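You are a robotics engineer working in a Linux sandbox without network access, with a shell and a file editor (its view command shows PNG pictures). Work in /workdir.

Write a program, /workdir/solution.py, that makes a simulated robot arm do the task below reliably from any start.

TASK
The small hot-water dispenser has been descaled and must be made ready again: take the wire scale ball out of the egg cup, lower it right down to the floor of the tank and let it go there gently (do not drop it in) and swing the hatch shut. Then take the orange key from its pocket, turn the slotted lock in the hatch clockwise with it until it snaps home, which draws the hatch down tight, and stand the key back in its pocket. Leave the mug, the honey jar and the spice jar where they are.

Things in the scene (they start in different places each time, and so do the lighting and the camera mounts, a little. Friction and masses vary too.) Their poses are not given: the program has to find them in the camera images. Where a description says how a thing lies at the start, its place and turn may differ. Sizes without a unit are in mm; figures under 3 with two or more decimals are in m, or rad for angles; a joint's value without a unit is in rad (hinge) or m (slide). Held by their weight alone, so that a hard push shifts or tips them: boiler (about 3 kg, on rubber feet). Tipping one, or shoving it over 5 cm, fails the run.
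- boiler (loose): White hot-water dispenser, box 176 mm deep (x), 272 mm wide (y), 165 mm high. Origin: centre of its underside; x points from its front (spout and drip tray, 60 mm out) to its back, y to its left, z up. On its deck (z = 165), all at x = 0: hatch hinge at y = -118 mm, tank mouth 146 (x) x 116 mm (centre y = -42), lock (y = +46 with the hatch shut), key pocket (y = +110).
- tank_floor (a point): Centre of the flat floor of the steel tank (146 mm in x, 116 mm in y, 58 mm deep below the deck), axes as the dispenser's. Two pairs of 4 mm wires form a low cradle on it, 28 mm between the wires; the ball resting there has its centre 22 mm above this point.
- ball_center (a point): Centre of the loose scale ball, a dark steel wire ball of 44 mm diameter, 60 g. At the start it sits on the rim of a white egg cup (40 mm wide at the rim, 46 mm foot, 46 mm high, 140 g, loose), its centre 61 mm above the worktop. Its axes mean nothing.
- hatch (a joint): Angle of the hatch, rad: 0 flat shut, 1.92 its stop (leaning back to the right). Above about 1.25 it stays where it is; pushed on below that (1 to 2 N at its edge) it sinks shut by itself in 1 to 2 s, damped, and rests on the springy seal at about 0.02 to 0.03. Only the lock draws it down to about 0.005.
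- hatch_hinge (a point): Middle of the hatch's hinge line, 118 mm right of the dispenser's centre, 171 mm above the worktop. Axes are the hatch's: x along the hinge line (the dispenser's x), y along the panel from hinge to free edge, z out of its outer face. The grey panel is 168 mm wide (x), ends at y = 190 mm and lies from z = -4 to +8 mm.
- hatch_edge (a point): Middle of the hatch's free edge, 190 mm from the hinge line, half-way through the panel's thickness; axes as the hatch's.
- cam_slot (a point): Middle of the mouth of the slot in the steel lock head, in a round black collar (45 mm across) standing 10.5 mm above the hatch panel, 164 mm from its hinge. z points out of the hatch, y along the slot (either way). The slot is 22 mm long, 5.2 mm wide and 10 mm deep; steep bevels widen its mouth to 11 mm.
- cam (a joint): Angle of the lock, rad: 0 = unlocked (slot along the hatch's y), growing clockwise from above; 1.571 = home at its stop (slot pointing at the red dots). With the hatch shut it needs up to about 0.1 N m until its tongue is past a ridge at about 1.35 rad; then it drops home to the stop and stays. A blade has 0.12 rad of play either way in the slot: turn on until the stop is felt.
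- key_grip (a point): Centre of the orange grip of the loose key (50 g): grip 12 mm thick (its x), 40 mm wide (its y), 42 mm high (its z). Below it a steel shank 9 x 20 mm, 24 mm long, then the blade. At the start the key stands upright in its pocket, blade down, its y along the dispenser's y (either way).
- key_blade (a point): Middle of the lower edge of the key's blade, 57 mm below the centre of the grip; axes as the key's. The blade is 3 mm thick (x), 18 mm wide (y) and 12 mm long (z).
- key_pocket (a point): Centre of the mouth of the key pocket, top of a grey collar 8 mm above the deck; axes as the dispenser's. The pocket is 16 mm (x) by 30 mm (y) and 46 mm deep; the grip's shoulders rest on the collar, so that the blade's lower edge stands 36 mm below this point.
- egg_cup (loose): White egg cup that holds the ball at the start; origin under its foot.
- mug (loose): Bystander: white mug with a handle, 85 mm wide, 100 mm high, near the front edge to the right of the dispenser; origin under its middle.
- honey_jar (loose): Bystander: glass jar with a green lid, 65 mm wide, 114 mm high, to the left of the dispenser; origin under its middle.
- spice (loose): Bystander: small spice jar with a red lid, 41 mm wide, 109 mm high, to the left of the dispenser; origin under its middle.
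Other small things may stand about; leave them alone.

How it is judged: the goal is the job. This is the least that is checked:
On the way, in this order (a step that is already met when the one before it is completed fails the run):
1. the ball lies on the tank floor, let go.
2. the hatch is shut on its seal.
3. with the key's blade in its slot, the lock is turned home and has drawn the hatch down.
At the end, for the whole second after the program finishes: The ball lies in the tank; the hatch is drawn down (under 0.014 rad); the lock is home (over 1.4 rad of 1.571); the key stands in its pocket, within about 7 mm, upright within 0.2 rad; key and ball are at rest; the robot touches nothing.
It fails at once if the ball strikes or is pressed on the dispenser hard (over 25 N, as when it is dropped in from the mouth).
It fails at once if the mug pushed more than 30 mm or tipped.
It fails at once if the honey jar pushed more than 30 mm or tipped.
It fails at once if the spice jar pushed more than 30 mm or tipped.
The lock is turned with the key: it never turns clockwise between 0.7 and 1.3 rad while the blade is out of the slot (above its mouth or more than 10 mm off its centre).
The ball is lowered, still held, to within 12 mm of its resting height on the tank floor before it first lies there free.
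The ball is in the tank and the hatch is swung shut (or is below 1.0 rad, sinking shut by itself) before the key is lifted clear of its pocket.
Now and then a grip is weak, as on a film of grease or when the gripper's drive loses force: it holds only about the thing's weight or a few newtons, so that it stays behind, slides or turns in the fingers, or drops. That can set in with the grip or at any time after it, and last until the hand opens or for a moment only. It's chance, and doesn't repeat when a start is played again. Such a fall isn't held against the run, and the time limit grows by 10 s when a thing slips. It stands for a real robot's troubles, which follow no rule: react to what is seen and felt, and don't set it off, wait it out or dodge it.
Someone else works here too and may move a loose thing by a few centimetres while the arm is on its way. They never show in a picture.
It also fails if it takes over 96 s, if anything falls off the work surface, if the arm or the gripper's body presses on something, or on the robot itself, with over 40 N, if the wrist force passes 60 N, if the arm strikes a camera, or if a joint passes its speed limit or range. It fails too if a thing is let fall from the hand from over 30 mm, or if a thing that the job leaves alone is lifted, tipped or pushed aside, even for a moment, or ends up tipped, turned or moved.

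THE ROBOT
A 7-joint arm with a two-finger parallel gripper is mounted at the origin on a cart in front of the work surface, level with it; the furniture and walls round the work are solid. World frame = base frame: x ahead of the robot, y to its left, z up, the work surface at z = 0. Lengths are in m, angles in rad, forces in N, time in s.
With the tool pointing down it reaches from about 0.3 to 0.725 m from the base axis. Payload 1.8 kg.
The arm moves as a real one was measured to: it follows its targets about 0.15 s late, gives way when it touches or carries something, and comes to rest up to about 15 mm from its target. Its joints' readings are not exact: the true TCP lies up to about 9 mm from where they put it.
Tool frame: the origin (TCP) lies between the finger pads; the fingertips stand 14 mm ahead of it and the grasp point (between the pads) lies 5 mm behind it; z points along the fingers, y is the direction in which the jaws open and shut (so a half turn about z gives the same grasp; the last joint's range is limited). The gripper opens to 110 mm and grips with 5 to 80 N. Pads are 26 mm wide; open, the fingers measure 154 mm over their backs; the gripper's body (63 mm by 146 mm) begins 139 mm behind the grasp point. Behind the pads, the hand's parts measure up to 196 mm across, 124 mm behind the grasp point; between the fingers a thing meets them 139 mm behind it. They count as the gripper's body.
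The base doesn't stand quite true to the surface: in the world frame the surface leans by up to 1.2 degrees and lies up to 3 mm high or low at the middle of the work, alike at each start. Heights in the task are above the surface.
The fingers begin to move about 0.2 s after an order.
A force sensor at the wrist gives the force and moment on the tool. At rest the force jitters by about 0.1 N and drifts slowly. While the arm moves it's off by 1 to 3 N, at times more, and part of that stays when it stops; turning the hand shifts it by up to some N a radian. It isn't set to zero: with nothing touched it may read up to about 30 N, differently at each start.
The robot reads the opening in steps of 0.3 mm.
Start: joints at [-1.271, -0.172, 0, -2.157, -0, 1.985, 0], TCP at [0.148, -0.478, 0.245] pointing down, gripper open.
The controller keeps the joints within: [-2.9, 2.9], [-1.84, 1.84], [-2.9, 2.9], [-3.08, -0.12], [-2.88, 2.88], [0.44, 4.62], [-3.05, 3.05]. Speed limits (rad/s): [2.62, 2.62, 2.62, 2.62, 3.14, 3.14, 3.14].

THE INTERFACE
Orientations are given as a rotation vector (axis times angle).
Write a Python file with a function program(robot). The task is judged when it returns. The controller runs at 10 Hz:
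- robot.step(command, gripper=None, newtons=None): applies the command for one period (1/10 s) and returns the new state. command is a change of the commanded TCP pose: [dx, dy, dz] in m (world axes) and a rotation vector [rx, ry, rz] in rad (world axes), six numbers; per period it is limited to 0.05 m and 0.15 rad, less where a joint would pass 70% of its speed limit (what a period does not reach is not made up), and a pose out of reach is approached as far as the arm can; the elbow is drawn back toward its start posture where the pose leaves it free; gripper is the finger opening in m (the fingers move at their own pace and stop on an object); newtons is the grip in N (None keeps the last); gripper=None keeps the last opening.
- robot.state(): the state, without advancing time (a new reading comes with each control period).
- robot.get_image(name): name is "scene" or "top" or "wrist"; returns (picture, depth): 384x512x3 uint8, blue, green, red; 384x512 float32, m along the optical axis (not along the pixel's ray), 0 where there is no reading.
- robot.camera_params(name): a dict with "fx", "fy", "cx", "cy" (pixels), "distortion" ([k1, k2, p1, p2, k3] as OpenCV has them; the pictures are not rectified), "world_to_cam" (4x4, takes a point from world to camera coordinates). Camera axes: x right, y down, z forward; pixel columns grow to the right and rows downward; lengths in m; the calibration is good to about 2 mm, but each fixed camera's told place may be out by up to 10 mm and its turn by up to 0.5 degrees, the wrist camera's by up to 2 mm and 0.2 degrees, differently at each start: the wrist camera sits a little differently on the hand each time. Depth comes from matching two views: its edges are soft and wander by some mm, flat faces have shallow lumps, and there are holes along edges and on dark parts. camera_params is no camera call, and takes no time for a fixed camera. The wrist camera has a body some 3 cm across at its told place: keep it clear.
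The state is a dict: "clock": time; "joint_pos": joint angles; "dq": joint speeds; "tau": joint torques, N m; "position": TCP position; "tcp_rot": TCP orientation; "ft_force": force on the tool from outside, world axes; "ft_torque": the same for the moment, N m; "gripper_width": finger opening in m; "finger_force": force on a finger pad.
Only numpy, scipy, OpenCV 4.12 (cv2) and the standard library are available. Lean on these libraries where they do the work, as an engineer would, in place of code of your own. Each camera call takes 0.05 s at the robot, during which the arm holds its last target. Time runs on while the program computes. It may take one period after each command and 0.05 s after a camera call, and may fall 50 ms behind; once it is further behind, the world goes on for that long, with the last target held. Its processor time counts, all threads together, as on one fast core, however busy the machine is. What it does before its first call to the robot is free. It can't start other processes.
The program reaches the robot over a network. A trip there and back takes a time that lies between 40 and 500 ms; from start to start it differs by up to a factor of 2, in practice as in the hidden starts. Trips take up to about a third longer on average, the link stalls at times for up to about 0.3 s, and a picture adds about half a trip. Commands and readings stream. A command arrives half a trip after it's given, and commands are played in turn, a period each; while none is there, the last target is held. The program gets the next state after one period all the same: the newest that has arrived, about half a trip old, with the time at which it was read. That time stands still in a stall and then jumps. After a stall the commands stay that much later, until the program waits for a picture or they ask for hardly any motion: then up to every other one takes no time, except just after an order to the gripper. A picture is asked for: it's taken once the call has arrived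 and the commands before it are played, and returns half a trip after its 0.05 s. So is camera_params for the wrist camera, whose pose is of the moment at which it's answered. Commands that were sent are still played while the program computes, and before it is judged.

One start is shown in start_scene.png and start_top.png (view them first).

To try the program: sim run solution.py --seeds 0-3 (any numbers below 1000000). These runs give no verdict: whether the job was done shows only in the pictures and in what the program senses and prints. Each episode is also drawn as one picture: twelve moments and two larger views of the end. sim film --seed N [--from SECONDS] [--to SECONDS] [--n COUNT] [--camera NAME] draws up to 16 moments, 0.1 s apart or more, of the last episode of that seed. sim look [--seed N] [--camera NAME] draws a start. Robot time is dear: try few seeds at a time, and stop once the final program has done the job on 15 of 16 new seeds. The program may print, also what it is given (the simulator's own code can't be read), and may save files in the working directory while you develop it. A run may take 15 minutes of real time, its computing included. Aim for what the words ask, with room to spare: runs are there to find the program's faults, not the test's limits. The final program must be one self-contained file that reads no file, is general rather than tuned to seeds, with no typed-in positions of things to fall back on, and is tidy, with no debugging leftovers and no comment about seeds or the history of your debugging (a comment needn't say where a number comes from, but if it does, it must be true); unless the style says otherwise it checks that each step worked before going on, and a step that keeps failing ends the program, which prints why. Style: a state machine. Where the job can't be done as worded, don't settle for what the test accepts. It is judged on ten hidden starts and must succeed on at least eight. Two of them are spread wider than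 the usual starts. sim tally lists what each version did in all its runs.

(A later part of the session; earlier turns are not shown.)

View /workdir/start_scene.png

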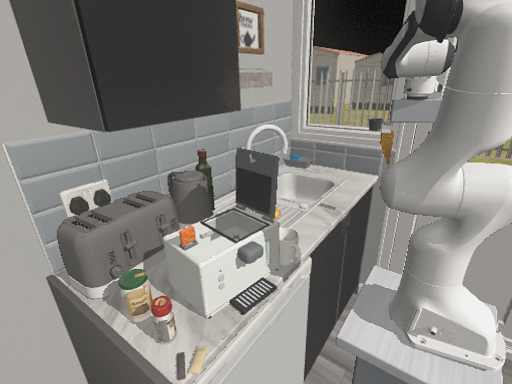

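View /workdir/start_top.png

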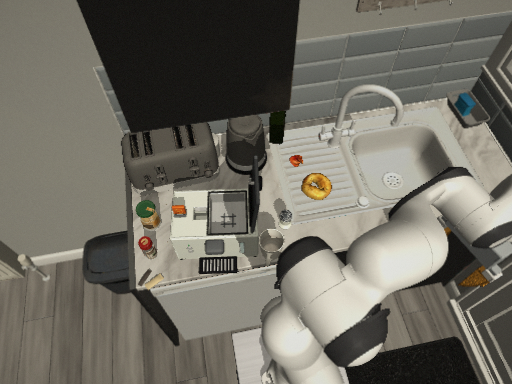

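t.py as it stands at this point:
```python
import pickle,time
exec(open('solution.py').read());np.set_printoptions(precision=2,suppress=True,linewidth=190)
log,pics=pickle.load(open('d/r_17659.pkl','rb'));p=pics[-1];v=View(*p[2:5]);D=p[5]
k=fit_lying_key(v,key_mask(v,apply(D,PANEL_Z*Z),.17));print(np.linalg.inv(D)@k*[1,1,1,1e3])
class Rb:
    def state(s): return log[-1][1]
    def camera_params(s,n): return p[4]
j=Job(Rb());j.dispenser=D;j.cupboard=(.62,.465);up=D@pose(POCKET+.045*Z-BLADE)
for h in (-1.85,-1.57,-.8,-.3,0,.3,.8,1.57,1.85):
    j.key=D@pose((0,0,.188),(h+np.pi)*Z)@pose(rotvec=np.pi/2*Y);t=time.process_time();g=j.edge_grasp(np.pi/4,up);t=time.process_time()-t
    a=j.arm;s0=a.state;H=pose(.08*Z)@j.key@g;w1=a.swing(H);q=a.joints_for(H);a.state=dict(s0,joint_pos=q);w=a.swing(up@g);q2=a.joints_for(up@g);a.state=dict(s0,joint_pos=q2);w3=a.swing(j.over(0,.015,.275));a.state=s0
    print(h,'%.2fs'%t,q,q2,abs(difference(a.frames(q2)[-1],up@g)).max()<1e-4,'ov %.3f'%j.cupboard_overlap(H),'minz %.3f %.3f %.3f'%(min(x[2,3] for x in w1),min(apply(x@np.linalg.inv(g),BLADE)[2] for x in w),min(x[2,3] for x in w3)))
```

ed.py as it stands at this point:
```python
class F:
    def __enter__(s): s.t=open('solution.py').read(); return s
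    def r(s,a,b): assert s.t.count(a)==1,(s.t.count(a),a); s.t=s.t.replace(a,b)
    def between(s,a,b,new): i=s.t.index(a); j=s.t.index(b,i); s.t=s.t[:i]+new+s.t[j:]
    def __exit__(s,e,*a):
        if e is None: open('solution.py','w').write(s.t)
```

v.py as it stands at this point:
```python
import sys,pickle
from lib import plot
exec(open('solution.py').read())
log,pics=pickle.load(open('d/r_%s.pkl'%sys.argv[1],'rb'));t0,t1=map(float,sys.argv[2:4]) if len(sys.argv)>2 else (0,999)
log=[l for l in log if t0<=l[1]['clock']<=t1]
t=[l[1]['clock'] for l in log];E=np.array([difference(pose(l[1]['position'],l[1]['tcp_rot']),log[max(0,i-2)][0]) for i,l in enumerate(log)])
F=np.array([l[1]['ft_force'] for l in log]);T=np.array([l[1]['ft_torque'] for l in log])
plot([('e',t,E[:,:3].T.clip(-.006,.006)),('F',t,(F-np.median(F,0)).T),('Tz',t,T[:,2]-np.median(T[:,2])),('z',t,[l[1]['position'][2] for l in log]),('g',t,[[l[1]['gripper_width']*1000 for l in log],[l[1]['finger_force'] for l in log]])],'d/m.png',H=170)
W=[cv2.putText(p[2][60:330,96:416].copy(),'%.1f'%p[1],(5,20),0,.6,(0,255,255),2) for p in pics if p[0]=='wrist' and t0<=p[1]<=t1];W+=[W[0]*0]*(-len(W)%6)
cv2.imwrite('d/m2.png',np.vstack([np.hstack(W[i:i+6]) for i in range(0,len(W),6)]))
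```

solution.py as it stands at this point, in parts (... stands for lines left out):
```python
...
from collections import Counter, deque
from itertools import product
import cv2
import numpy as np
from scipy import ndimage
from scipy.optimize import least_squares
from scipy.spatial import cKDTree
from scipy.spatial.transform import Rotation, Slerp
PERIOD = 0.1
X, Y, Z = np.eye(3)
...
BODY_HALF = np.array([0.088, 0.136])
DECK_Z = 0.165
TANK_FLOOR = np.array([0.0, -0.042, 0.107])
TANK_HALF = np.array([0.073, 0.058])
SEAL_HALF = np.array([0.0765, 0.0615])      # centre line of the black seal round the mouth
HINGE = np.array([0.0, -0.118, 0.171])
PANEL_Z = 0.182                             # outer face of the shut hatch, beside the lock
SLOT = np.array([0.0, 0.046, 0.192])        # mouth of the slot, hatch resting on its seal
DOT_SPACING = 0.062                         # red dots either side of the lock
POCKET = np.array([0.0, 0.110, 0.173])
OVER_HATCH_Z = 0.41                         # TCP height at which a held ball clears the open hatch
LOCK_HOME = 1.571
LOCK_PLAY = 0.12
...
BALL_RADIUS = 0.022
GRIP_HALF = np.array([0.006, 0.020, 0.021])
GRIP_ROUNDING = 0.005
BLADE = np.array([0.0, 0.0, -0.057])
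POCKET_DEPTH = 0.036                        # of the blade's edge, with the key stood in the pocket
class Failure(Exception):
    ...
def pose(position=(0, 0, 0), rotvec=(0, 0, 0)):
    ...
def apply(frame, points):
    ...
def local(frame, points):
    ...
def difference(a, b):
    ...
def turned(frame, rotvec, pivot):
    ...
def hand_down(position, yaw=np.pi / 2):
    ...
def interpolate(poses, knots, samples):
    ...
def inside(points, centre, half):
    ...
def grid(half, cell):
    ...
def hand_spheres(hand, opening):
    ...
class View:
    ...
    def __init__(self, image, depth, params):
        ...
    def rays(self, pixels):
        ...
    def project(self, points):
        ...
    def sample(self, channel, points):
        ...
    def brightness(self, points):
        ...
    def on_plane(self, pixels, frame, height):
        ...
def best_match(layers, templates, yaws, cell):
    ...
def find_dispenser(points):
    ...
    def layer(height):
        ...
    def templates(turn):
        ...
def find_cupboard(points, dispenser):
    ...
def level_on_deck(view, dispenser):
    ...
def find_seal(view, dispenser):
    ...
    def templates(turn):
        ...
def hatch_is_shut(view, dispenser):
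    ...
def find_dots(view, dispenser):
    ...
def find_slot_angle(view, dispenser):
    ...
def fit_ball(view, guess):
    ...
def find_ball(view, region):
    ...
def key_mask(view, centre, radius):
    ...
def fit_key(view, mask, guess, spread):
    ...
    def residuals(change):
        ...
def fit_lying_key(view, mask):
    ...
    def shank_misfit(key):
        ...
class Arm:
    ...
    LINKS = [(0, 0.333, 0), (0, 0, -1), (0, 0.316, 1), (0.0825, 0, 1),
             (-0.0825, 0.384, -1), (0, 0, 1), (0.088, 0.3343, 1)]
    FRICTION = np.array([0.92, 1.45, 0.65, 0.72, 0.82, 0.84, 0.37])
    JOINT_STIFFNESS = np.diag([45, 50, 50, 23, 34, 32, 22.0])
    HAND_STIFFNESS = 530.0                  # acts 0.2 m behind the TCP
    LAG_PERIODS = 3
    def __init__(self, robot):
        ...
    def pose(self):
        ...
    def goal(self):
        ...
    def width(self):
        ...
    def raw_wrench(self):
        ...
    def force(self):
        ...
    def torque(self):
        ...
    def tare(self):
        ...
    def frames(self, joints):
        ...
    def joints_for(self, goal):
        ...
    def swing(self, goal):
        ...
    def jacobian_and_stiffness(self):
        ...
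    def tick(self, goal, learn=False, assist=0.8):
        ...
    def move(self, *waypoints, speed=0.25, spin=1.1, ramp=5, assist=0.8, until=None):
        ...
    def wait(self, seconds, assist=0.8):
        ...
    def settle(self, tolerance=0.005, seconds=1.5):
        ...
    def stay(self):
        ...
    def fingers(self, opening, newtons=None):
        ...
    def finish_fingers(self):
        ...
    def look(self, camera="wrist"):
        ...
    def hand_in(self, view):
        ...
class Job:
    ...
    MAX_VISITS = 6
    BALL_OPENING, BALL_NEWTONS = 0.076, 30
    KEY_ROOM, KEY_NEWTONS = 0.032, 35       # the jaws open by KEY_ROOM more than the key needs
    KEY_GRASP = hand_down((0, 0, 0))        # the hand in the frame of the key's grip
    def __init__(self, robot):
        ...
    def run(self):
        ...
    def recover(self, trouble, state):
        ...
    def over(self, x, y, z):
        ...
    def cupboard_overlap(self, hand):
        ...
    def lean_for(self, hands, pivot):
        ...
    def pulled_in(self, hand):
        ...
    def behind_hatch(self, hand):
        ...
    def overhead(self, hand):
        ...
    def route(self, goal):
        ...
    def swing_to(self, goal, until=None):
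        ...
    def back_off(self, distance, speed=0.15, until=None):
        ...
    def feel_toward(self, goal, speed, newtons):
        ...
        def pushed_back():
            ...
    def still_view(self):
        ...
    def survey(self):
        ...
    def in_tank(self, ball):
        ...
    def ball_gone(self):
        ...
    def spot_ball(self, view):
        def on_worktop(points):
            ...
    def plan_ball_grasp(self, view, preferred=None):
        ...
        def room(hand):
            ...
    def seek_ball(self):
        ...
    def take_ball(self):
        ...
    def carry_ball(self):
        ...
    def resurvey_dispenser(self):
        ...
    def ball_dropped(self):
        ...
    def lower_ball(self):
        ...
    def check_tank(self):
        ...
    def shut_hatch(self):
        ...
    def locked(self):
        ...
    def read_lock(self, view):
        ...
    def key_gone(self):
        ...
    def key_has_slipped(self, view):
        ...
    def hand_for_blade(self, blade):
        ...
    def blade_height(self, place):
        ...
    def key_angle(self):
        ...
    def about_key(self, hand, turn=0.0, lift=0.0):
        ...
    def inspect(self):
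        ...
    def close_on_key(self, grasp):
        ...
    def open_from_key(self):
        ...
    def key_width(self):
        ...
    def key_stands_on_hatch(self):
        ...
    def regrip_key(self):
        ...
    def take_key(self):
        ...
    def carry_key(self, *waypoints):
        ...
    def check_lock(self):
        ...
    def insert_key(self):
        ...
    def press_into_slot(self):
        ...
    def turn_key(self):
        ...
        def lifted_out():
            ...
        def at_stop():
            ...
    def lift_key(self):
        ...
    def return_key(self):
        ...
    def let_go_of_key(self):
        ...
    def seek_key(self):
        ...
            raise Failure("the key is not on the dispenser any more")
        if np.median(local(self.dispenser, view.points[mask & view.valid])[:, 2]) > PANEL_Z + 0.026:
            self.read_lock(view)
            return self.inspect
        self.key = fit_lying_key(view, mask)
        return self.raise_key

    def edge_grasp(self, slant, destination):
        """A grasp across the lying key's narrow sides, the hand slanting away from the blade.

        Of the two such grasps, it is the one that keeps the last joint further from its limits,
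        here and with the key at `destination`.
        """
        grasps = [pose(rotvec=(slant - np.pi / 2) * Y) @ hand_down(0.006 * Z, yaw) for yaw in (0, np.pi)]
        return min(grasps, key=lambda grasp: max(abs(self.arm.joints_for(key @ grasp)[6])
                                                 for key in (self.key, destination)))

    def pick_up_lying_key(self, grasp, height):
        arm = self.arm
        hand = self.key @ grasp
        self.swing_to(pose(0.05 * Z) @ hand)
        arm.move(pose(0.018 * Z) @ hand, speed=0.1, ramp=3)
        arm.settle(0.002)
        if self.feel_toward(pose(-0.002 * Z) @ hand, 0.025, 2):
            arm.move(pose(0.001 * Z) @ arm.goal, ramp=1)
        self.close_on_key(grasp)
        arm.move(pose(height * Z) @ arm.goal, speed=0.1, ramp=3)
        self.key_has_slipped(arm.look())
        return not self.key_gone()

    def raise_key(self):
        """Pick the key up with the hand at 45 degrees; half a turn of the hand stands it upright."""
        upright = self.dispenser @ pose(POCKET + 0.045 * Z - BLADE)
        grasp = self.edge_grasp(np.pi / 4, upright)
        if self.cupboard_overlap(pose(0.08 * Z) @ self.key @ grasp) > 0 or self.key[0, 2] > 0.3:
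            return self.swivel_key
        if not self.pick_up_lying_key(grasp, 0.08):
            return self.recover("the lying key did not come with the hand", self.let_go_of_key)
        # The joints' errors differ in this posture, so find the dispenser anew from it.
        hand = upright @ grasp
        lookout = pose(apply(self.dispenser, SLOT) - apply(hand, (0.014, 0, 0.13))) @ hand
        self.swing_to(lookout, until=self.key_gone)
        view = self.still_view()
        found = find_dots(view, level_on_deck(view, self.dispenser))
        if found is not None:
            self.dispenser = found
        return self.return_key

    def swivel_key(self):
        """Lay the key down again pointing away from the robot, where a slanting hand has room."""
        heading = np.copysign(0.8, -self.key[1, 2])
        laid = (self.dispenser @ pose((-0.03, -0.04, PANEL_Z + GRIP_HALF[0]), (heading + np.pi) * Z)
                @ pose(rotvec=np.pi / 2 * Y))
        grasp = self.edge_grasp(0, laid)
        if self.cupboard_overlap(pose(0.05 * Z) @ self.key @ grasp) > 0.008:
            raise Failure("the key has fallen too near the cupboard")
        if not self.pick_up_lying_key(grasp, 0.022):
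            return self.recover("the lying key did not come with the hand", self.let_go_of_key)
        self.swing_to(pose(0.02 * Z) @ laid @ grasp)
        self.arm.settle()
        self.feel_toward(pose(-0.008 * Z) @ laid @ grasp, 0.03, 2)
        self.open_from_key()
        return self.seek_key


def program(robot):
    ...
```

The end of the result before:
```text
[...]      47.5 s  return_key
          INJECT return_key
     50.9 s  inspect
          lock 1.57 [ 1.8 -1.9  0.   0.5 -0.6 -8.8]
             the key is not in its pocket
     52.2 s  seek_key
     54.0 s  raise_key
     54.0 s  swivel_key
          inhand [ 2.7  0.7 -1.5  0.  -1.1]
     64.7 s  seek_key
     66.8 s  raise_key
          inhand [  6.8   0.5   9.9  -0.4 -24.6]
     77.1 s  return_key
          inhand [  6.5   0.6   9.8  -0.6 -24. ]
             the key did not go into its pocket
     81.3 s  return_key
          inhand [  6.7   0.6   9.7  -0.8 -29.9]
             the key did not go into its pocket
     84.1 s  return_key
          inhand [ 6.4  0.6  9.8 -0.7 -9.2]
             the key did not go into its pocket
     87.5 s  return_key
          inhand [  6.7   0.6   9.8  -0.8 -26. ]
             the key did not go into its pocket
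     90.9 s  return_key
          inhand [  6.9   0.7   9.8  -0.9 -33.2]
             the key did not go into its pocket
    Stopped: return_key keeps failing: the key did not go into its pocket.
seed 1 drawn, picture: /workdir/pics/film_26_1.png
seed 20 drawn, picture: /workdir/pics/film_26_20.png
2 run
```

```bash
cd /workdir; cat > t.py <<'E'
import pickle,time
exec(open('solution.py').read());np.set_printoptions(precision=1,suppress=True,linewidth=190)
rows=[]
for f,t0,t1 in (('17659',42.9,59.7),('2467',66.7,81.4)):
    log,pics=pickle.load(open('d/r_%s.pkl'%f,'rb'));P=[p for p in pics if t0<p[1]<t1];row=[]
    for p in P:
        v=View(*p[2:5]);D=p[5];d=level_on_deck(v,D);d2=find_dots(v,d);print(p[1],difference(d@pose(POCKET),D@pose(POCKET))*1e3,d2 is not None and difference(d2@pose(POCKET),D@pose(POCKET))*1e3)
        im=cv2.resize(v.image,None,fx=2,fy=2);c=v.project(apply(D,POCKET+np.array([[1,1,0],[1,-1,0],[-1,-1,0],[-1,1,0]])*[.008,.015,0]));cv2.polylines(im,[(c*2+.5).round().astype(np.int32)],True,(0,255,0));row.append(im[150:600,310:760])
    rows.append(np.hstack(row[:4]))
    for l in log[::2]:
        s=l[1]
        if t0+3.3<s['clock']<t0+6.5 or t1-2.2<s['clock']<t1: print('%.1f'%s['clock'],local(D,s['position'])*1e3,local(D,l[0][:3,3])*1e3,s['ft_force']-l[3][:3],round(s['gripper_width'],4))
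cv2.imwrite('d/m.png',np.vstack(rows))
E
python3 t.py
```

View /workdir/d/m.png

```text
42.9583 [-0.   0.  -0.8 -1.2 -2.4 -0. ] [ 1.  -0.5 -0.8 -1.3 -2.4  2.5]
50.1833 [-0.1 -0.2  5.3 20.5  1.6  0.4] [-8.6 10.   5.4 20.4  1.5  7.6]
54.5167 [-0.1 -0.2  6.6 22.3 -1.5  0.4] False
57.85 [-0.1 -0.1  4.5 15.  -0.6  0.3] False
46.2 [ -3.4 -44.6 207.4] [ -2.8 -45.6 208.2] [0.2 0.4 0.6] 0.072
46.5 [ -3.3 -44.2 207.8] [ -2.8 -45.6 207.4] [0.1 0.1 0. ] 0.072
46.6 [ -3.5 -44.3 207.4] [ -2.9 -45.6 203.2] [0.2 0.  0.2] 0.072
46.9 [ -5.1 -44.9 203.7] [ -3.  -45.6 198.2] [ 0.1 -0.5 -0.1] 0.072
47.0 [ -5.5 -44.6 199. ] [ -3.1 -45.7 193.2] [-0.4 -0.4  2.1] 0.072
47.2 [ -3.6 -44.2 198. ] [ -4.4 -44.4 199.5] [-2.2 -1.   4.4] 0.072
47.5 [ -2.1 -44.2 199.7] [ -4.4 -44.4 199.5] [-0.2 -0.2  0.8] 0.072
47.6 [ -2.3 -44.5 200. ] [ -4.4 -44.4 199.5] [-0.   0.2  0.5] 0.072
47.9 [ -2.6 -44.4 199.7] [ -4.4 -44.4 199.5] [0.3 0.3 0.6] 0.072
48.0 [ -3.  -44.5 199.6] [ -4.4 -44.4 199.5] [0.5 0.1 0.7] 0.072
48.2 [ -3.3 -44.6 199.6] [ -4.4 -44.4 199.5] [0.4 0.  0.4] 0.072
48.5 [ -3.5 -44.7 199.7] [ -4.4 -44.4 199.5] [ 0.1 -0.   0.7] 0.0689
48.6 [ -3.6 -44.5 199.6] [ -4.4 -44.4 199.5] [0.1 0.4 0.7] 0.0474
48.9 [ -3.5 -44.6 199.6] [ -4.4 -44.4 199.5] [0.1 0.  0.3] 0.0373
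49.0 [ -3.5 -44.6 199.7] [ -4.2 -44.3 209.5] [-0.  0. -0.] 0.0373
49.2 [ -2.6 -46.3 204.1] [ -3.9 -44.2 229.4] [-0.4 -0.  -1.8] 0.0373
57.5 [  2.1 108.  225.7] [  0.5 109.6 226.1] [-1.1  0.5 -1.5] 0.0373
58.0 [  2.8 108.7 226.3] [  0.7 109.7 224.3] [-1.1  0.2 -1.7] 0.0373
58.1 [  2.7 108.8 226.5] [  0.9 109.8 222.6] [-1.3  0.2 -1.4] 0.0373
58.4 [  0.5 109.8 223.6] [  0.9 109.8 222.6] [-1.2  0.4 -1.8] 0.0373
58.5 [ -0.7 111.9 222.2] [  0.9 109.8 222.6] [-1.  -0.1 -1.3] 0.0373
58.8 [ -1.5 113.  220.5] [  0.9 109.8 222.6] [-1.5  0.5 -1.8] 0.0373
59.0 [ -0.4 111.5 221.3] [  0.9 109.8 222.6] [-0.8 -0.  -1.5] 0.0373
59.1 [ -0.2 111.3 221.6] [  0.9 109.8 221.1] [-0.  -0.4 -0.3] 0.0373
59.4 [ -0.1 111.2 220.7] [  0.9 109.8 213.6] [-0.1 -0.1 -0.3] 0.0373
59.5 [  1.  109.3 219.4] [  0.9 109.8 204.6] [-0.7 -0.7  3.6] 0.0373
66.8 [ 0.1  0.1 -1.4 -6.3  3.1 -0.1] [-0.7 -0.6 -1.4 -6.4  3.1  5.2]
73.3583 [ 0.  -0.1  3.2  6.  10.4  0.2] [-9.2  8.   3.2  5.5 10.  28. ]
77.075 [-0.  -0.2  4.2 19.4 12.   0.6] False
79.5917 [ 0.  -0.1  1.4 11.3  9.   0.4] False
70.1 [-33.1 -40.7 204.2] [-32.5 -39.5 197.5] [ 0.6 -0.2  0.1] 0.072
70.3 [-33.7 -41.  198.6] [-32.6 -39.5 192.5] [-0.3 -0.2  0.1] 0.072
70.5 [-32.7 -40.8 196.1] [-32.7 -39.5 188.4] [-1.7 -0.6  3.7] 0.072
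70.7 [-32.3 -40.6 195.6] [-32.7 -40.8 197.1] [-3.  -0.8  5.5] 0.072
70.9 [-31.1 -41.  197.9] [-32.7 -40.8 197.1] [ 0.3 -0.   0.2] 0.072
71.1 [-31.2 -40.9 197.9] [-32.7 -40.8 197.1] [ 0.2 -0.2  0.2] 0.072
71.3 [-31.4 -40.4 197.7] [-32.7 -40.8 197.1] [0.2 0.  0.2] 0.072
71.5 [-31.8 -40.4 197.1] [-32.7 -40.8 197.1] [0.7 0.1 0.7] 0.072
71.7 [-32.  -40.3 197.1] [-32.7 -40.8 197.1] [ 0.4 -0.3  0.9] 0.0523
71.9 [-32.1 -39.7 197. ] [-32.7 -40.8 197.1] [ 0.5 -0.2  1.6] 0.0373
72.1 [-32.1 -39.6 196.9] [-32.6 -40.8 200.5] [-0.  -0.3  2.9] 0.0373
72.3 [-31.6 -39.7 198.2] [-32.2 -40.7 217.1] [ 0.6 -0.5 -1.4] 0.0373
72.5 [-28.9 -38.7 211.4] [-31.7 -40.6 237.1] [-0.2  0.5 -0.7] 0.0373
72.7 [-27.2 -38.6 235.2] [-31.2 -40.5 257. ] [0.7 1.4 0.6] 0.0373
72.9 [-27.8 -39.  256. ] [-30.8 -40.4 273.7] [ 0.3 -0.1 -1.2] 0.0373
73.1 [-28.  -39.1 273.3] [-30.7 -40.3 277.1] [-0.3  0.5 -0.6] 0.0373
79.4 [-13.1 112.  237.4] [-11.2 109.5 236.6] [1.2 0.  0.5] 0.0373
79.8 [-12.9 111.5 237. ] [-10.9 109.4 232.7] [1.2 0.  0.5] 0.0373
80.0 [-13.3 110.4 233.1] [-10.9 109.4 232.7] [0.9 0.4 0.4] 0.0373
80.2 [-13.2 109.9 231.6] [-10.9 109.4 232.7] [1.3 0.2 0.6] 0.0373
80.4 [-12.5 110.5 232.5] [-10.9 109.4 232.7] [ 1.3 -0.   0.6] 0.0373
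80.6 [-12.  110.5 232.8] [-10.9 109.4 232.7] [1.1 0.1 0.5] 0.0373
80.8 [-11.7 110.2 232.9] [-10.9 109.4 231.2] [-0.2  0.1  0. ] 0.0373
81.0 [-11.4 109.9 232. ] [-10.9 109.4 223.7] [-0.1 -0.3  0.4] 0.0373
81.2 [-11.4 110.1 226. ] [-10.9 109.4 214.7] [-0.8 -0.3  5.3] 0.0373
81.4 [ -6.5 112.1 225.1] [ -8.9 111.1 229.3] [-3.  -2.1 11. ] 0.0373
```

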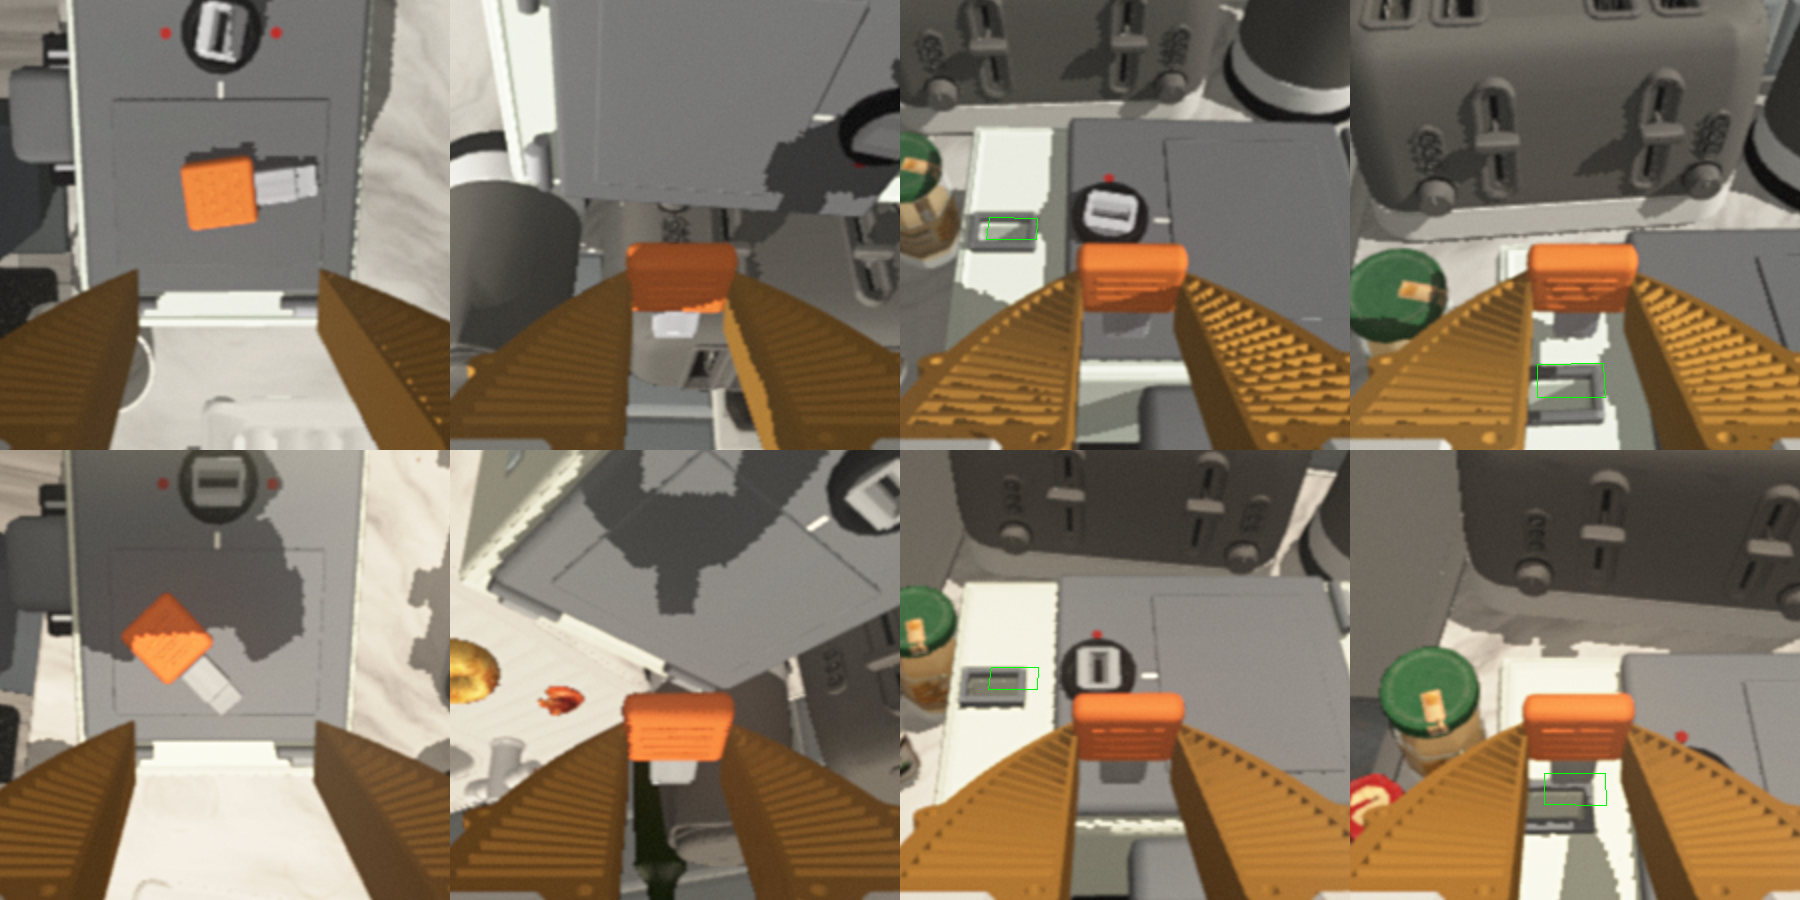

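```bash
cd /workdir; python3 - <<'E'
from ed import F
with F() as f:
    f.between("    def edge_grasp","        arm.move(pose(0.018 * Z) @ hand",'''    @staticmethod
    def edge_grasp(slant, yaw=0.0):
        """A grasp across the lying key's narrow sides, the hand slanting away from the blade."""
        return pose(rotvec=(slant - np.pi / 2) * Y) @ hand_down(0.008 * Z, yaw)

    def wrist_turn(self, hand):
        return abs(self.arm.joints_for(hand)[6])

    def pick_up_lying_key(self, grasp, height):
        """Take the key and raise it by `height`; return whether it came."""
        arm = self.arm
        self.swing_to(pose(0.05 * Z) @ self.key @ grasp)
        view = self.still_view()
        mask = key_mask(view, self.key[:3, 3], 0.04)
        if mask is not None:
            self.key = fit_key(view, mask, self.key, np.array([0.02] * 3 + [0.1, 0.03, 0.03]))
        hand = self.key @ grasp
''')
    f.between("        upright = self.dispenser @ pose(POCKET + 0.045","            return self.swivel_key",'''        grasp = self.edge_grasp(np.pi / 4)
        raised = pose(0.08 * Z) @ self.key @ grasp
        if self.key[0, 2] > 0.3 or self.cupboard_overlap(raised) > 0 or self.wrist_turn(raised) > 2.8:
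''')
    f.r("        hand = upright @ grasp\n","        hand = self.dispenser @ grasp\n")
    f.r("apply(self.dispenser, SLOT) - apply(hand, (0.014, 0, 0.13))","apply(self.dispenser, POCKET) - apply(hand, (0.006, 0, 0.15))")
    f.r("        grasp = self.edge_grasp(0, laid)\n",'''        grasp = min((self.edge_grasp(0, yaw) for yaw in (0, np.pi)),
                    key=lambda grasp: max(self.wrist_turn(key @ grasp) for key in (self.key, laid)))
''')
E
{ cat solution.py hook.py; echo "PLAN={17659:4,2467:5}"; cat inj.py; } > devi.py; sim run devi.py --seeds 20,1 | grep -v room
```

```text
seed 20: ran (85.79 s, 0.75 s of it while the program computed)
  peaks (forces smoothed over 0.04 s; joint_speed as a share of its limit): {'wrist_N': 8.41, 'joint_speed': 0.69}
  printed:
    d/r_17659.pkl
      0.0 s  survey
      0.3 s  seek_ball
      3.7 s  take_ball
     10.7 s  carry_ball
     15.3 s  lower_ball
     21.0 s  check_tank
     22.1 s  shut_hatch
     27.6 s  inspect
          lock 0.17 [ 0.2 -0.8 -0.5 -0.1  0.6  5.8]
     29.5 s  take_key
          inhand [ 0.4  0.4  1.5 -0.7  0.2]
     34.2 s  check_lock
          INJECT check_lock
     38.8 s  inspect
          lock 0.17 [ 0.2 -0.4  0.1 -0.7  1.8  0.7]
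             the key is not in its pocket
     40.5 s  seek_key
     41.8 s  raise_key
     41.8 s  swivel_key
          inhand [  0.1   0.5   1.3  -0.2 -14.8]
     53.1 s  seek_key
     55.0 s  raise_key
          inhand [  6.1  -0.2   1.   -0.1 -11.2]
     68.6 s  return_key
          inhand [  6.2  -1.    0.7  -0.3 -18.7]
     73.7 s  let_go_of_key
     75.2 s  inspect
          lock 0.35 [ -0.5 -11.6  -8.1  -6.2  11.3 -40.5]
             the key is not in its pocket
     81.8 s  seek_key
    Stopped: the key is not on the dispenser any more.
seed 1: ran (96.98 s, 0.6 s of it while the program computed)
  peaks (forces smoothed over 0.04 s; joint_speed as a share of its limit): {'wrist_N': 6.61, 'joint_speed': 0.68}
  printed:
    d/r_2467.pkl
      0.0 s  survey
      0.3 s  seek_ball
      3.6 s  take_ball
     10.4 s  carry_ball
     14.9 s  lower_ball
     20.6 s  check_tank
     21.5 s  shut_hatch
     27.0 s  inspect
          lock 0.15 [ 1.7 -1.7 -0.4  4.3  2.  -6.6]
     28.7 s  take_key
          inhand [-1.   1.5  1.7 10.7  0. ]
     33.3 s  check_lock
          lock 0.16 [-0.4  1.   0.  -0.7 -1.8  8. ]
          inhand [-1.1  1.6  1.6  4.4 -0.2]
     35.4 s  insert_key
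          press -9.4 -> -9.6 in 0.3s [-0.3 -0.   2.6]
          inhand [-1.1  1.4  1.7 13.5 -0.4]
     39.0 s  turn_key
     43.9 s  lift_key
          inhand [-1.1  1.5  1.8 11.7 -0.7]
     45.0 s  check_lock
          lock 1.58 [-0.4  0.3 -0.   0.2  0.7  1.2]
          inhand [-1.2  1.6  1.6  3.2 -0.9]
     47.7 s  return_key
          INJECT return_key
     51.1 s  inspect
          lock 1.58 [ 1.8 -1.7  0.1 -0.5 -0.1 -9.3]
             the key is not in its pocket
     52.4 s  seek_key
     53.8 s  raise_key
     53.8 s  swivel_key
          inhand [ 0.5  0.8 -0.8  0.2 -7.4]
     65.7 s  seek_key
     67.8 s  raise_key
          inhand [   7.1    0.7    1.8    0.1 -112.2]
     79.6 s  return_key
          inhand [  6.8   0.9   1.6   0.3 -96.1]
     85.0 s  let_go_of_key
     86.5 s  inspect
          lock 1.56 [  3.  -14.8  -3.6 -28.2   1.2 -24.9]
             the key is not in its pocket
     93.0 s  seek_key
    Stopped: the key is not on the dispenser any more.
seed 1 drawn, picture: /workdir/pics/film_28_1.png
seed 20 drawn, picture: /workdir/pics/film_28_20.png
2 run
```

```bash
cd /workdir; cat > t.py <<'E'
import pickle,time
exec(open('solution.py').read());np.set_printoptions(precision=2,suppress=True,linewidth=190)
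log,pics=pickle.load(open('d/r_17659.pkl','rb'))
for l in log[::3]:
    s=l[1]
    if 55<s['clock']<84: print('%.1f'%s['clock'],s['joint_pos'],(difference(l[0],pose(s['position'],s['tcp_rot']))*1e3).round(),abs(s['dq']).max().round(2),(s['ft_force']-l[3][:3]).round(1))
E
python3 t.py; python3 v.py 17659 58 90
```

View /workdir/d/m2.png

```text
55.3 [ 0.27 -0.22 -0.08 -2.01 -0.01  1.82 -1.35] [  -3.    6.   -4.   40.    5. -117.] 0.23 [ 0.6 -0.7  1.1]
55.6 [ 0.25 -0.22 -0.08 -2.04  0.05  1.84 -1.21] [  -6.   14.   -7.   86.    5. -275.] 0.79 [ 0.8 -0.7  0.7]
55.9 [ 0.23 -0.27 -0.08 -2.12  0.16  1.91 -0.93] [  -4.   12.   -4.   90.   31. -301.] 0.97 [ 0.4 -1.1  0.4]
56.2 [ 0.21 -0.31 -0.07 -2.21  0.27  1.98 -0.64] [  -3.    9.   -3.   91.   57. -300.] 0.96 [-0.3 -0.2  1.3]
56.5 [ 0.18 -0.35 -0.06 -2.29  0.38  2.05 -0.36] [  -2.    5.   -2.   94.   76. -295.] 0.94 [-0.4 -1.   0.6]
56.8 [ 0.16 -0.39 -0.05 -2.37  0.48  2.12 -0.08] [  -0.    1.   -2.   98.   90. -290.] 0.93 [-1.   0.5 -0.1]
57.1 [ 0.13 -0.44 -0.05 -2.45  0.59  2.19  0.2 ] [   0.   -3.   -2.  103.  101. -284.] 0.91 [0.  0.6 1.4]
57.4 [ 0.11 -0.48 -0.04 -2.53  0.69  2.26  0.47] [  -0.   -7.   -3.  111.  111. -276.] 0.9 [-0.9  1.9  1.3]
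57.7 [ 0.09 -0.52 -0.04 -2.61  0.79  2.32  0.74] [  -1.  -10.   -4.  119.  116. -269.] 0.9 [0.8 1.8 2.1]
58.0 [ 0.07 -0.55 -0.04 -2.68  0.88  2.39  1.  ] [  -2.  -14.   -6.  129.  121. -271.] 0.88 [0.3 1.  0.6]
58.3 [ 0.05 -0.59 -0.03 -2.76  0.98  2.46  1.26] [  -3.  -14.   -5.  117.  102. -228.] 0.85 [2.1 2.1 1.6]
58.6 [ 0.04 -0.63 -0.03 -2.82  1.06  2.51  1.47] [ -1.  -6.   0.  39.  33. -84.] 0.5 [0.6 0.5 0.3]
58.9 [ 0.04 -0.64 -0.03 -2.84  1.07  2.53  1.55] [ 0. -2.  1. -4. -4. -6.] 0.08 [0.8 0.7 1.3]
59.4 [ 0.04 -0.64 -0.03 -2.84  1.06  2.53  1.55] [-1. -0. -2.  6. -1. -6.] 0.01 [0.8 0.8 1.3]
59.7 [ 0.04 -0.64 -0.03 -2.85  1.08  2.54  1.54] [ -2.  -1. -19.   0. -13.   8.] 0.22 [1.3 1.4 1.5]
60.0 [ 0.08 -0.61 -0.06 -2.88  1.16  2.59  1.45] [  3.   0.   0.  -2. -17.   9.] 0.2 [0.9 0.9 0.3]
60.3 [ 0.09 -0.6  -0.06 -2.88  1.17  2.6   1.43] [  1.   1.   3.   3. -13.   8.] 0.03 [1.1 0.7 1.1]
60.6 [ 0.1  -0.6  -0.07 -2.88  1.17  2.6   1.43] [-0. -0. -0. -3. -9.  8.] 0.05 [1.  0.7 1. ]
60.9 [ 0.1  -0.6  -0.08 -2.88  1.17  2.6   1.43] [-0.  0. -2. -4. -7.  7.] 0.03 [ 0.  -0.1  0.1]
61.2 [ 0.11 -0.59 -0.08 -2.89  1.19  2.61  1.41] [ 1.  0. -6. -5. -5.  9.] 0.11 [0.3 0.  0.5]
61.5 [ 0.12 -0.58 -0.09 -2.89  1.22  2.62  1.37] [ 1. -0. -6. -5. -4.  7.] 0.13 [0.1 0.  0. ]
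61.8 [ 0.14 -0.56 -0.11 -2.89  1.26  2.63  1.33] [-0. -0.  1. -2.  3. -0.] 0.09 [-2.5 -1.1  4.8]
62.1 [ 0.14 -0.56 -0.11 -2.89  1.26  2.63  1.33] [-1. -0.  0. -2.  8. -2.] 0.01 [-0.2  0.1  0.6]
62.4 [ 0.14 -0.56 -0.11 -2.89  1.26  2.63  1.33] [-1. -0.  0.  0.  8. -4.] 0.01 [-0.1  0.3  1. ]
62.7 [ 0.14 -0.56 -0.11 -2.89  1.26  2.63  1.33] [-1. -0.  0.  1.  8. -5.] 0.0 [-0.   0.1  0.9]
63.0 [ 0.14 -0.56 -0.11 -2.89  1.26  2.63  1.33] [-1. -0.  4.  1.  8. -5.] 0.0 [-0.   0.   0.8]
63.3 [ 0.14 -0.57 -0.11 -2.89  1.22  2.63  1.36] [-1.  0. 27.  7.  5. -6.] 0.33 [ 0.3 -0.1 -1.5]
63.6 [ 0.12 -0.64 -0.1  -2.86  1.11  2.59  1.49] [-6. -4. 21. -4. 18. -9.] 0.41 [ 0.1  0.5 -0.6]
63.9 [ 0.08 -0.7  -0.08 -2.84  1.01  2.52  1.6 ] [ -5.  -4.  10. -10.  21. -12.] 0.31 [-0.1 -0.2 -0.4]
64.4 [ 0.07 -0.73 -0.08 -2.83  0.96  2.49  1.65] [ -8.   4.  -4. -53.   8.  44.] 0.07 [ 0.2 -0.4 -0.5]
64.7 [ 0.07 -0.74 -0.05 -2.82  0.88  2.45  1.65] [ -19.   19.   -1. -164.  -25.  189.] 0.5 [-0.7  0.4 -0.5]
65.0 [ 0.1  -0.76  0.03 -2.77  0.69  2.37  1.62] [ -20.    9.   -4. -201.  -36.  215.] 0.69 [ 0.1 -0.   0.9]
65.3 [ 0.15 -0.77  0.11 -2.73  0.5   2.3   1.56] [ -14.    3.   -2. -202.  -57.  223.] 0.6 [-0.1  0.6  0.4]
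65.6 [ 0.21 -0.78  0.18 -2.7   0.32  2.27  1.46] [  -5.    0.   -1. -203.  -84.  220.] 0.58 [-0.5  2.2 -0.8]
65.9 [ 0.28 -0.79  0.25 -2.7   0.15  2.27  1.35] [   5.    5.    1. -190. -123.  220.] 0.57 [ 0.   1.4 -1.7]
66.2 [ 0.33 -0.8   0.33 -2.73 -0.02  2.35  1.26] [   6.   15.    4. -176. -142.  225.] 0.57 [-0.6  0.7  0.1]
66.5 [ 0.37 -0.81  0.42 -2.8  -0.2   2.49  1.19] [   5.   17.    5. -135. -133.  175.] 0.6 [-2.3  0.8 -1.5]
66.8 [ 0.38 -0.82  0.5  -2.86 -0.35  2.62  1.16] [  4.   2.   7. -45. -52.  42.] 0.34 [-1.3 -0.1 -2.6]
67.1 [ 0.38 -0.83  0.51 -2.87 -0.4   2.65  1.15] [  3.  -2.   4.  -4. -16.  -9.] 0.02 [-1.5  0.2 -1.6]
67.4 [ 0.38 -0.83  0.51 -2.87 -0.4   2.65  1.15] [  3.  -2.   2.  -3. -11. -11.] 0.04 [-1.2 -0.1 -1.5]
67.7 [ 0.38 -0.83  0.51 -2.87 -0.42  2.65  1.16] [  2.  -2.   1.   3.  -3. -13.] 0.06 [-1.2 -0.  -1.8]
68.0 [ 0.38 -0.83  0.51 -2.87 -0.43  2.64  1.17] [ 1. -1.  1.  4.  0. -8.] 0.07 [-1.8  0.2 -1.9]
68.3 [ 0.38 -0.82  0.5  -2.86 -0.44  2.64  1.19] [ -1.   1.   1. -12.  -8.  12.] 0.11 [-1.3  0.2 -1.7]
68.9 [ 0.39 -0.81  0.49 -2.86 -0.48  2.64  1.21] [18.  3. -2.  5.  8.  7.] 0.08 [-1.5 -0.4 -1.8]
69.2 [ 0.34 -0.75  0.47 -2.82 -0.54  2.69  1.21] [30.  5. -3. 10. 11.  7.] 0.35 [-2.3  0.5 -1.1]
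69.5 [ 0.25 -0.64  0.46 -2.76 -0.61  2.75  1.2 ] [27.  5. -3. 10.  5. 10.] 0.35 [-1.1 -0.5 -2.1]
69.8 [ 0.18 -0.54  0.46 -2.7  -0.67  2.81  1.21] [  6.   4. -14.   7.  -4.   1.] 0.29 [-0.2 -0.7 -0.7]
70.1 [ 0.12 -0.49  0.51 -2.7  -0.72  2.85  1.26] [  1.  -0.   3.   4. -15.  -4.] 0.1 [-1.1  0.3 -2.1]
70.4 [ 0.12 -0.49  0.51 -2.7  -0.74  2.86  1.27] [ 1. -1.  2.  4. -8. -6.] 0.03 [-1.3  0.  -1.4]
70.7 [ 0.12 -0.5   0.51 -2.7  -0.74  2.86  1.28] [ 1. -1. -0.  5. -1. -6.] 0.02 [-1.2 -0.2 -1.7]
71.2 [ 0.11 -0.5   0.51 -2.7  -0.75  2.86  1.29] [ 0.  1. -4.  4.  7. -4.] 0.01 [-1.2 -0.1 -1.5]
71.5 [ 0.11 -0.49  0.51 -2.7  -0.75  2.86  1.29] [ 0.  1. -1.  2.  1. -0.] 0.01 [-1.1 -0.  -1.5]
71.8 [ 0.11 -0.49  0.51 -2.7  -0.75  2.86  1.29] [ 0.  1. -5.  1.  1. -0.] 0.04 [-0.  -0.2  0.1]
72.1 [ 0.09 -0.48  0.53 -2.7  -0.79  2.87  1.33] [  1.   1. -10.   2.  -1.   0.] 0.21 [-0.  -0.5 -0.3]
72.4 [ 0.03 -0.45  0.58 -2.7  -0.85  2.91  1.4 ] [ 1.  0. -9.  1. -2. -0.] 0.24 [ 0.  -0.2 -0.5]
72.7 [-0.04 -0.44  0.64 -2.7  -0.91  2.94  1.47] [ 1. -1. -0. -2. -3. -1.] 0.17 [-0.6  0.4  0.1]
73.0 [-0.05 -0.43  0.65 -2.7  -0.93  2.95  1.49] [ 1. -1. -1. -3. -2. -1.] 0.04 [-1.8 -0.3  0.7]
73.3 [-0.07 -0.43  0.67 -2.7  -0.96  2.95  1.52] [ 1. -1. -4. -2.  1. -2.] 0.14 [-1.4 -0.8  0.5]
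73.6 [-0.1  -0.42  0.69 -2.7  -1.    2.96  1.56] [ 1. -1. -1. -3. -1. -2.] 0.14 [-2.7  0.   0.8]
73.9 [-0.11 -0.42  0.7  -2.7  -1.03  2.97  1.59] [-0. -0.  0. -0.  3.  1.] 0.0 [-6.6 -1.9  4.9]
74.2 [-0.11 -0.42  0.7  -2.7  -1.03  2.97  1.59] [-1. -0. -1. -1.  3.  1.] 0.0 [ 0.5 -0.2  0.8]
74.5 [-0.11 -0.42  0.7  -2.7  -1.03  2.97  1.59] [-1.  1. -1.  1.  5.  0.] 0.03 [0.2 0.1 0.9]
74.8 [-0.09 -0.42  0.68 -2.69 -1.04  2.96  1.59] [-23.   1.  18.   0.   7.   2.] 0.32 [ 1.3 -0.3  0. ]
75.1 [ 0.11 -0.48  0.55 -2.72 -0.89  2.88  1.47] [-27.  -7.  15.  -2.  10.   4.] 0.78 [-0.1  0.4  1.3]
75.4 [ 0.24 -0.58  0.47 -2.77 -0.8   2.81  1.4 ] [-0.  9.  3. 60. 33. -6.] 0.11 [-0.4 -0.7  0.5]
75.7 [ 0.25 -0.58  0.43 -2.75 -0.74  2.84  1.4 ] [ 18.  38.  24. 211.  47. -52.] 0.37 [ 0.1 -0.2  0.1]
76.0 [ 0.25 -0.5   0.39 -2.65 -0.63  2.93  1.48] [ 20.  37.  31. 250.  51. -64.] 0.4 [1.4 1.3 2.7]
76.3 [ 0.25 -0.42  0.35 -2.55 -0.5   3.04  1.6 ] [ 17.  17.  44. 268.  34. -87.] 0.45 [-0.3  1.3  1.4]
76.6 [ 0.25 -0.39  0.32 -2.49 -0.36  3.15  1.74] [ 13.  -0.  48. 272.  27. -92.] 0.49 [0.9 0.8 1.1]
76.9 [ 0.24 -0.39  0.31 -2.46 -0.21  3.27  1.89] [   1.  -28.   42.  273.   16. -137.] 0.59 [ 1.2 -0.2  2.3]
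77.2 [ 0.13 -0.47  0.39 -2.49 -0.01  3.37  2.08] [  -6.  -47.   27.  266.   11. -153.] 0.7 [-1.3  1.2  1.6]
77.5 [-0.01 -0.59  0.49 -2.55  0.2   3.42  2.28] [  -1.  -57.    6.  227.   12. -172.] 0.7 [0.1 0.8 1.5]
77.8 [-0.19 -0.69  0.6  -2.59  0.39  3.42  2.49] [  -3.  -56.  -10.  220.   16. -176.] 0.75 [ 1.1 -0.1  4.1]
78.1 [-0.38 -0.8   0.72 -2.62  0.55  3.35  2.72] [ -10.  -52.  -29.  200.   39. -200.] 0.85 [0.6 0.  2.7]
78.4 [-0.59 -0.97  0.84 -2.62  0.73  3.13  2.95] [  -7.  -42.  -39.  187.   35. -215.] 1.05 [1.7 1.3 0.8]
78.7 [-0.91 -1.27  0.94 -2.56  1.14  2.68  2.99] [   6.  -18.  -61.  149.   88. -258.] 2.13 [-0.4  1.2  3.8]
79.0 [-1.37 -1.65  0.89 -2.5   1.42  2.08  3.  ] [  10.   56.  -94.  228.  155. -313.] 1.61 [0.8 1.  5.4]
79.3 [-1.74 -1.8   0.8  -2.45  1.47  1.64  3.03] [  25.  174.  -86.  312.  152. -370.] 1.5 [ 2.1 -3.4 -0. ]
79.6 [-2.07 -1.81  0.63 -2.37  1.45  1.16  3.03] [  45.  242.  -87.  217.  233. -392.] 1.55 [ 2.5 -1.9  2.6]
79.9 [-2.31 -1.81  0.48 -2.25  1.38  0.72  3.04] [  71.  243.  -87.  113.  244. -378.] 1.29 [ 0.6 -1.3  1.5]
80.2 [-2.46 -1.81  0.4  -2.17  1.34  0.47  3.05] [  89.  221.  -84.    1.  196. -309.] 0.25 [ 1.7 -0.7  1.9]
80.5 [-2.46 -1.81  0.4  -2.15  1.32  0.46  3.05] [  95.  220.  -82.   -9.  172. -285.] 0.01 [ 1.7 -1.5  1.5]
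80.8 [-2.46 -1.81  0.4  -2.15  1.31  0.46  3.05] [  95.  220.  -82.   -9.  170. -283.] 0.01 [ 1.6 -1.   1.5]
81.1 [-2.46 -1.81  0.4  -2.15  1.31  0.46  3.05] [  96.  220.  -82.   -9.  169. -283.] 0.01 [ 1.6 -0.9  1.4]
81.4 [-2.46 -1.81  0.4  -2.15  1.31  0.46  3.05] [  96.  219.  -82.   -9.  169. -284.] 0.0 [ 1.7 -1.2  1.4]
81.9 [-2.46 -1.81  0.4  -2.15  1.31  0.46  3.05] [  96.  213.  -80.  -10.  169. -289.] 0.0 [ 1.5 -1.1  1.5]
82.2 [-2.4  -1.82  0.4  -2.15  1.17  0.46  3.05] [ 123.  154.  -56.  -18.  102. -242.] 0.82 [ 1.3 -1.9  1.4]
82.5 [-2.35 -1.83  0.41 -2.13  0.99  0.46  3.05] [ 161.   98.  -32.  -23.  -14. -137.] 0.22 [1.5 0.2 0.8]
82.8 [-2.45 -1.81  0.43 -2.09  0.98  0.47  3.04] [161. 130. -33. -20. -41. -56.] 0.2 [ 1.4 -2.1  0.9]
83.1 [-2.45 -1.79  0.43 -2.08  0.97  0.47  3.04] [161. 132. -38. -22. -44. -53.] 0.03 [ 1.6 -1.   1.3]
83.4 [-2.45 -1.79  0.43 -2.07  0.97  0.47  3.04] [161. 131. -39. -21. -46. -55.] 0.01 [ 1.3 -1.1  1.1]
83.7 [-2.45 -1.79  0.43 -2.07  0.97  0.47  3.04] [161. 130. -39. -21. -46. -57.] 0.01 [ 1.4 -1.   1.3]
```

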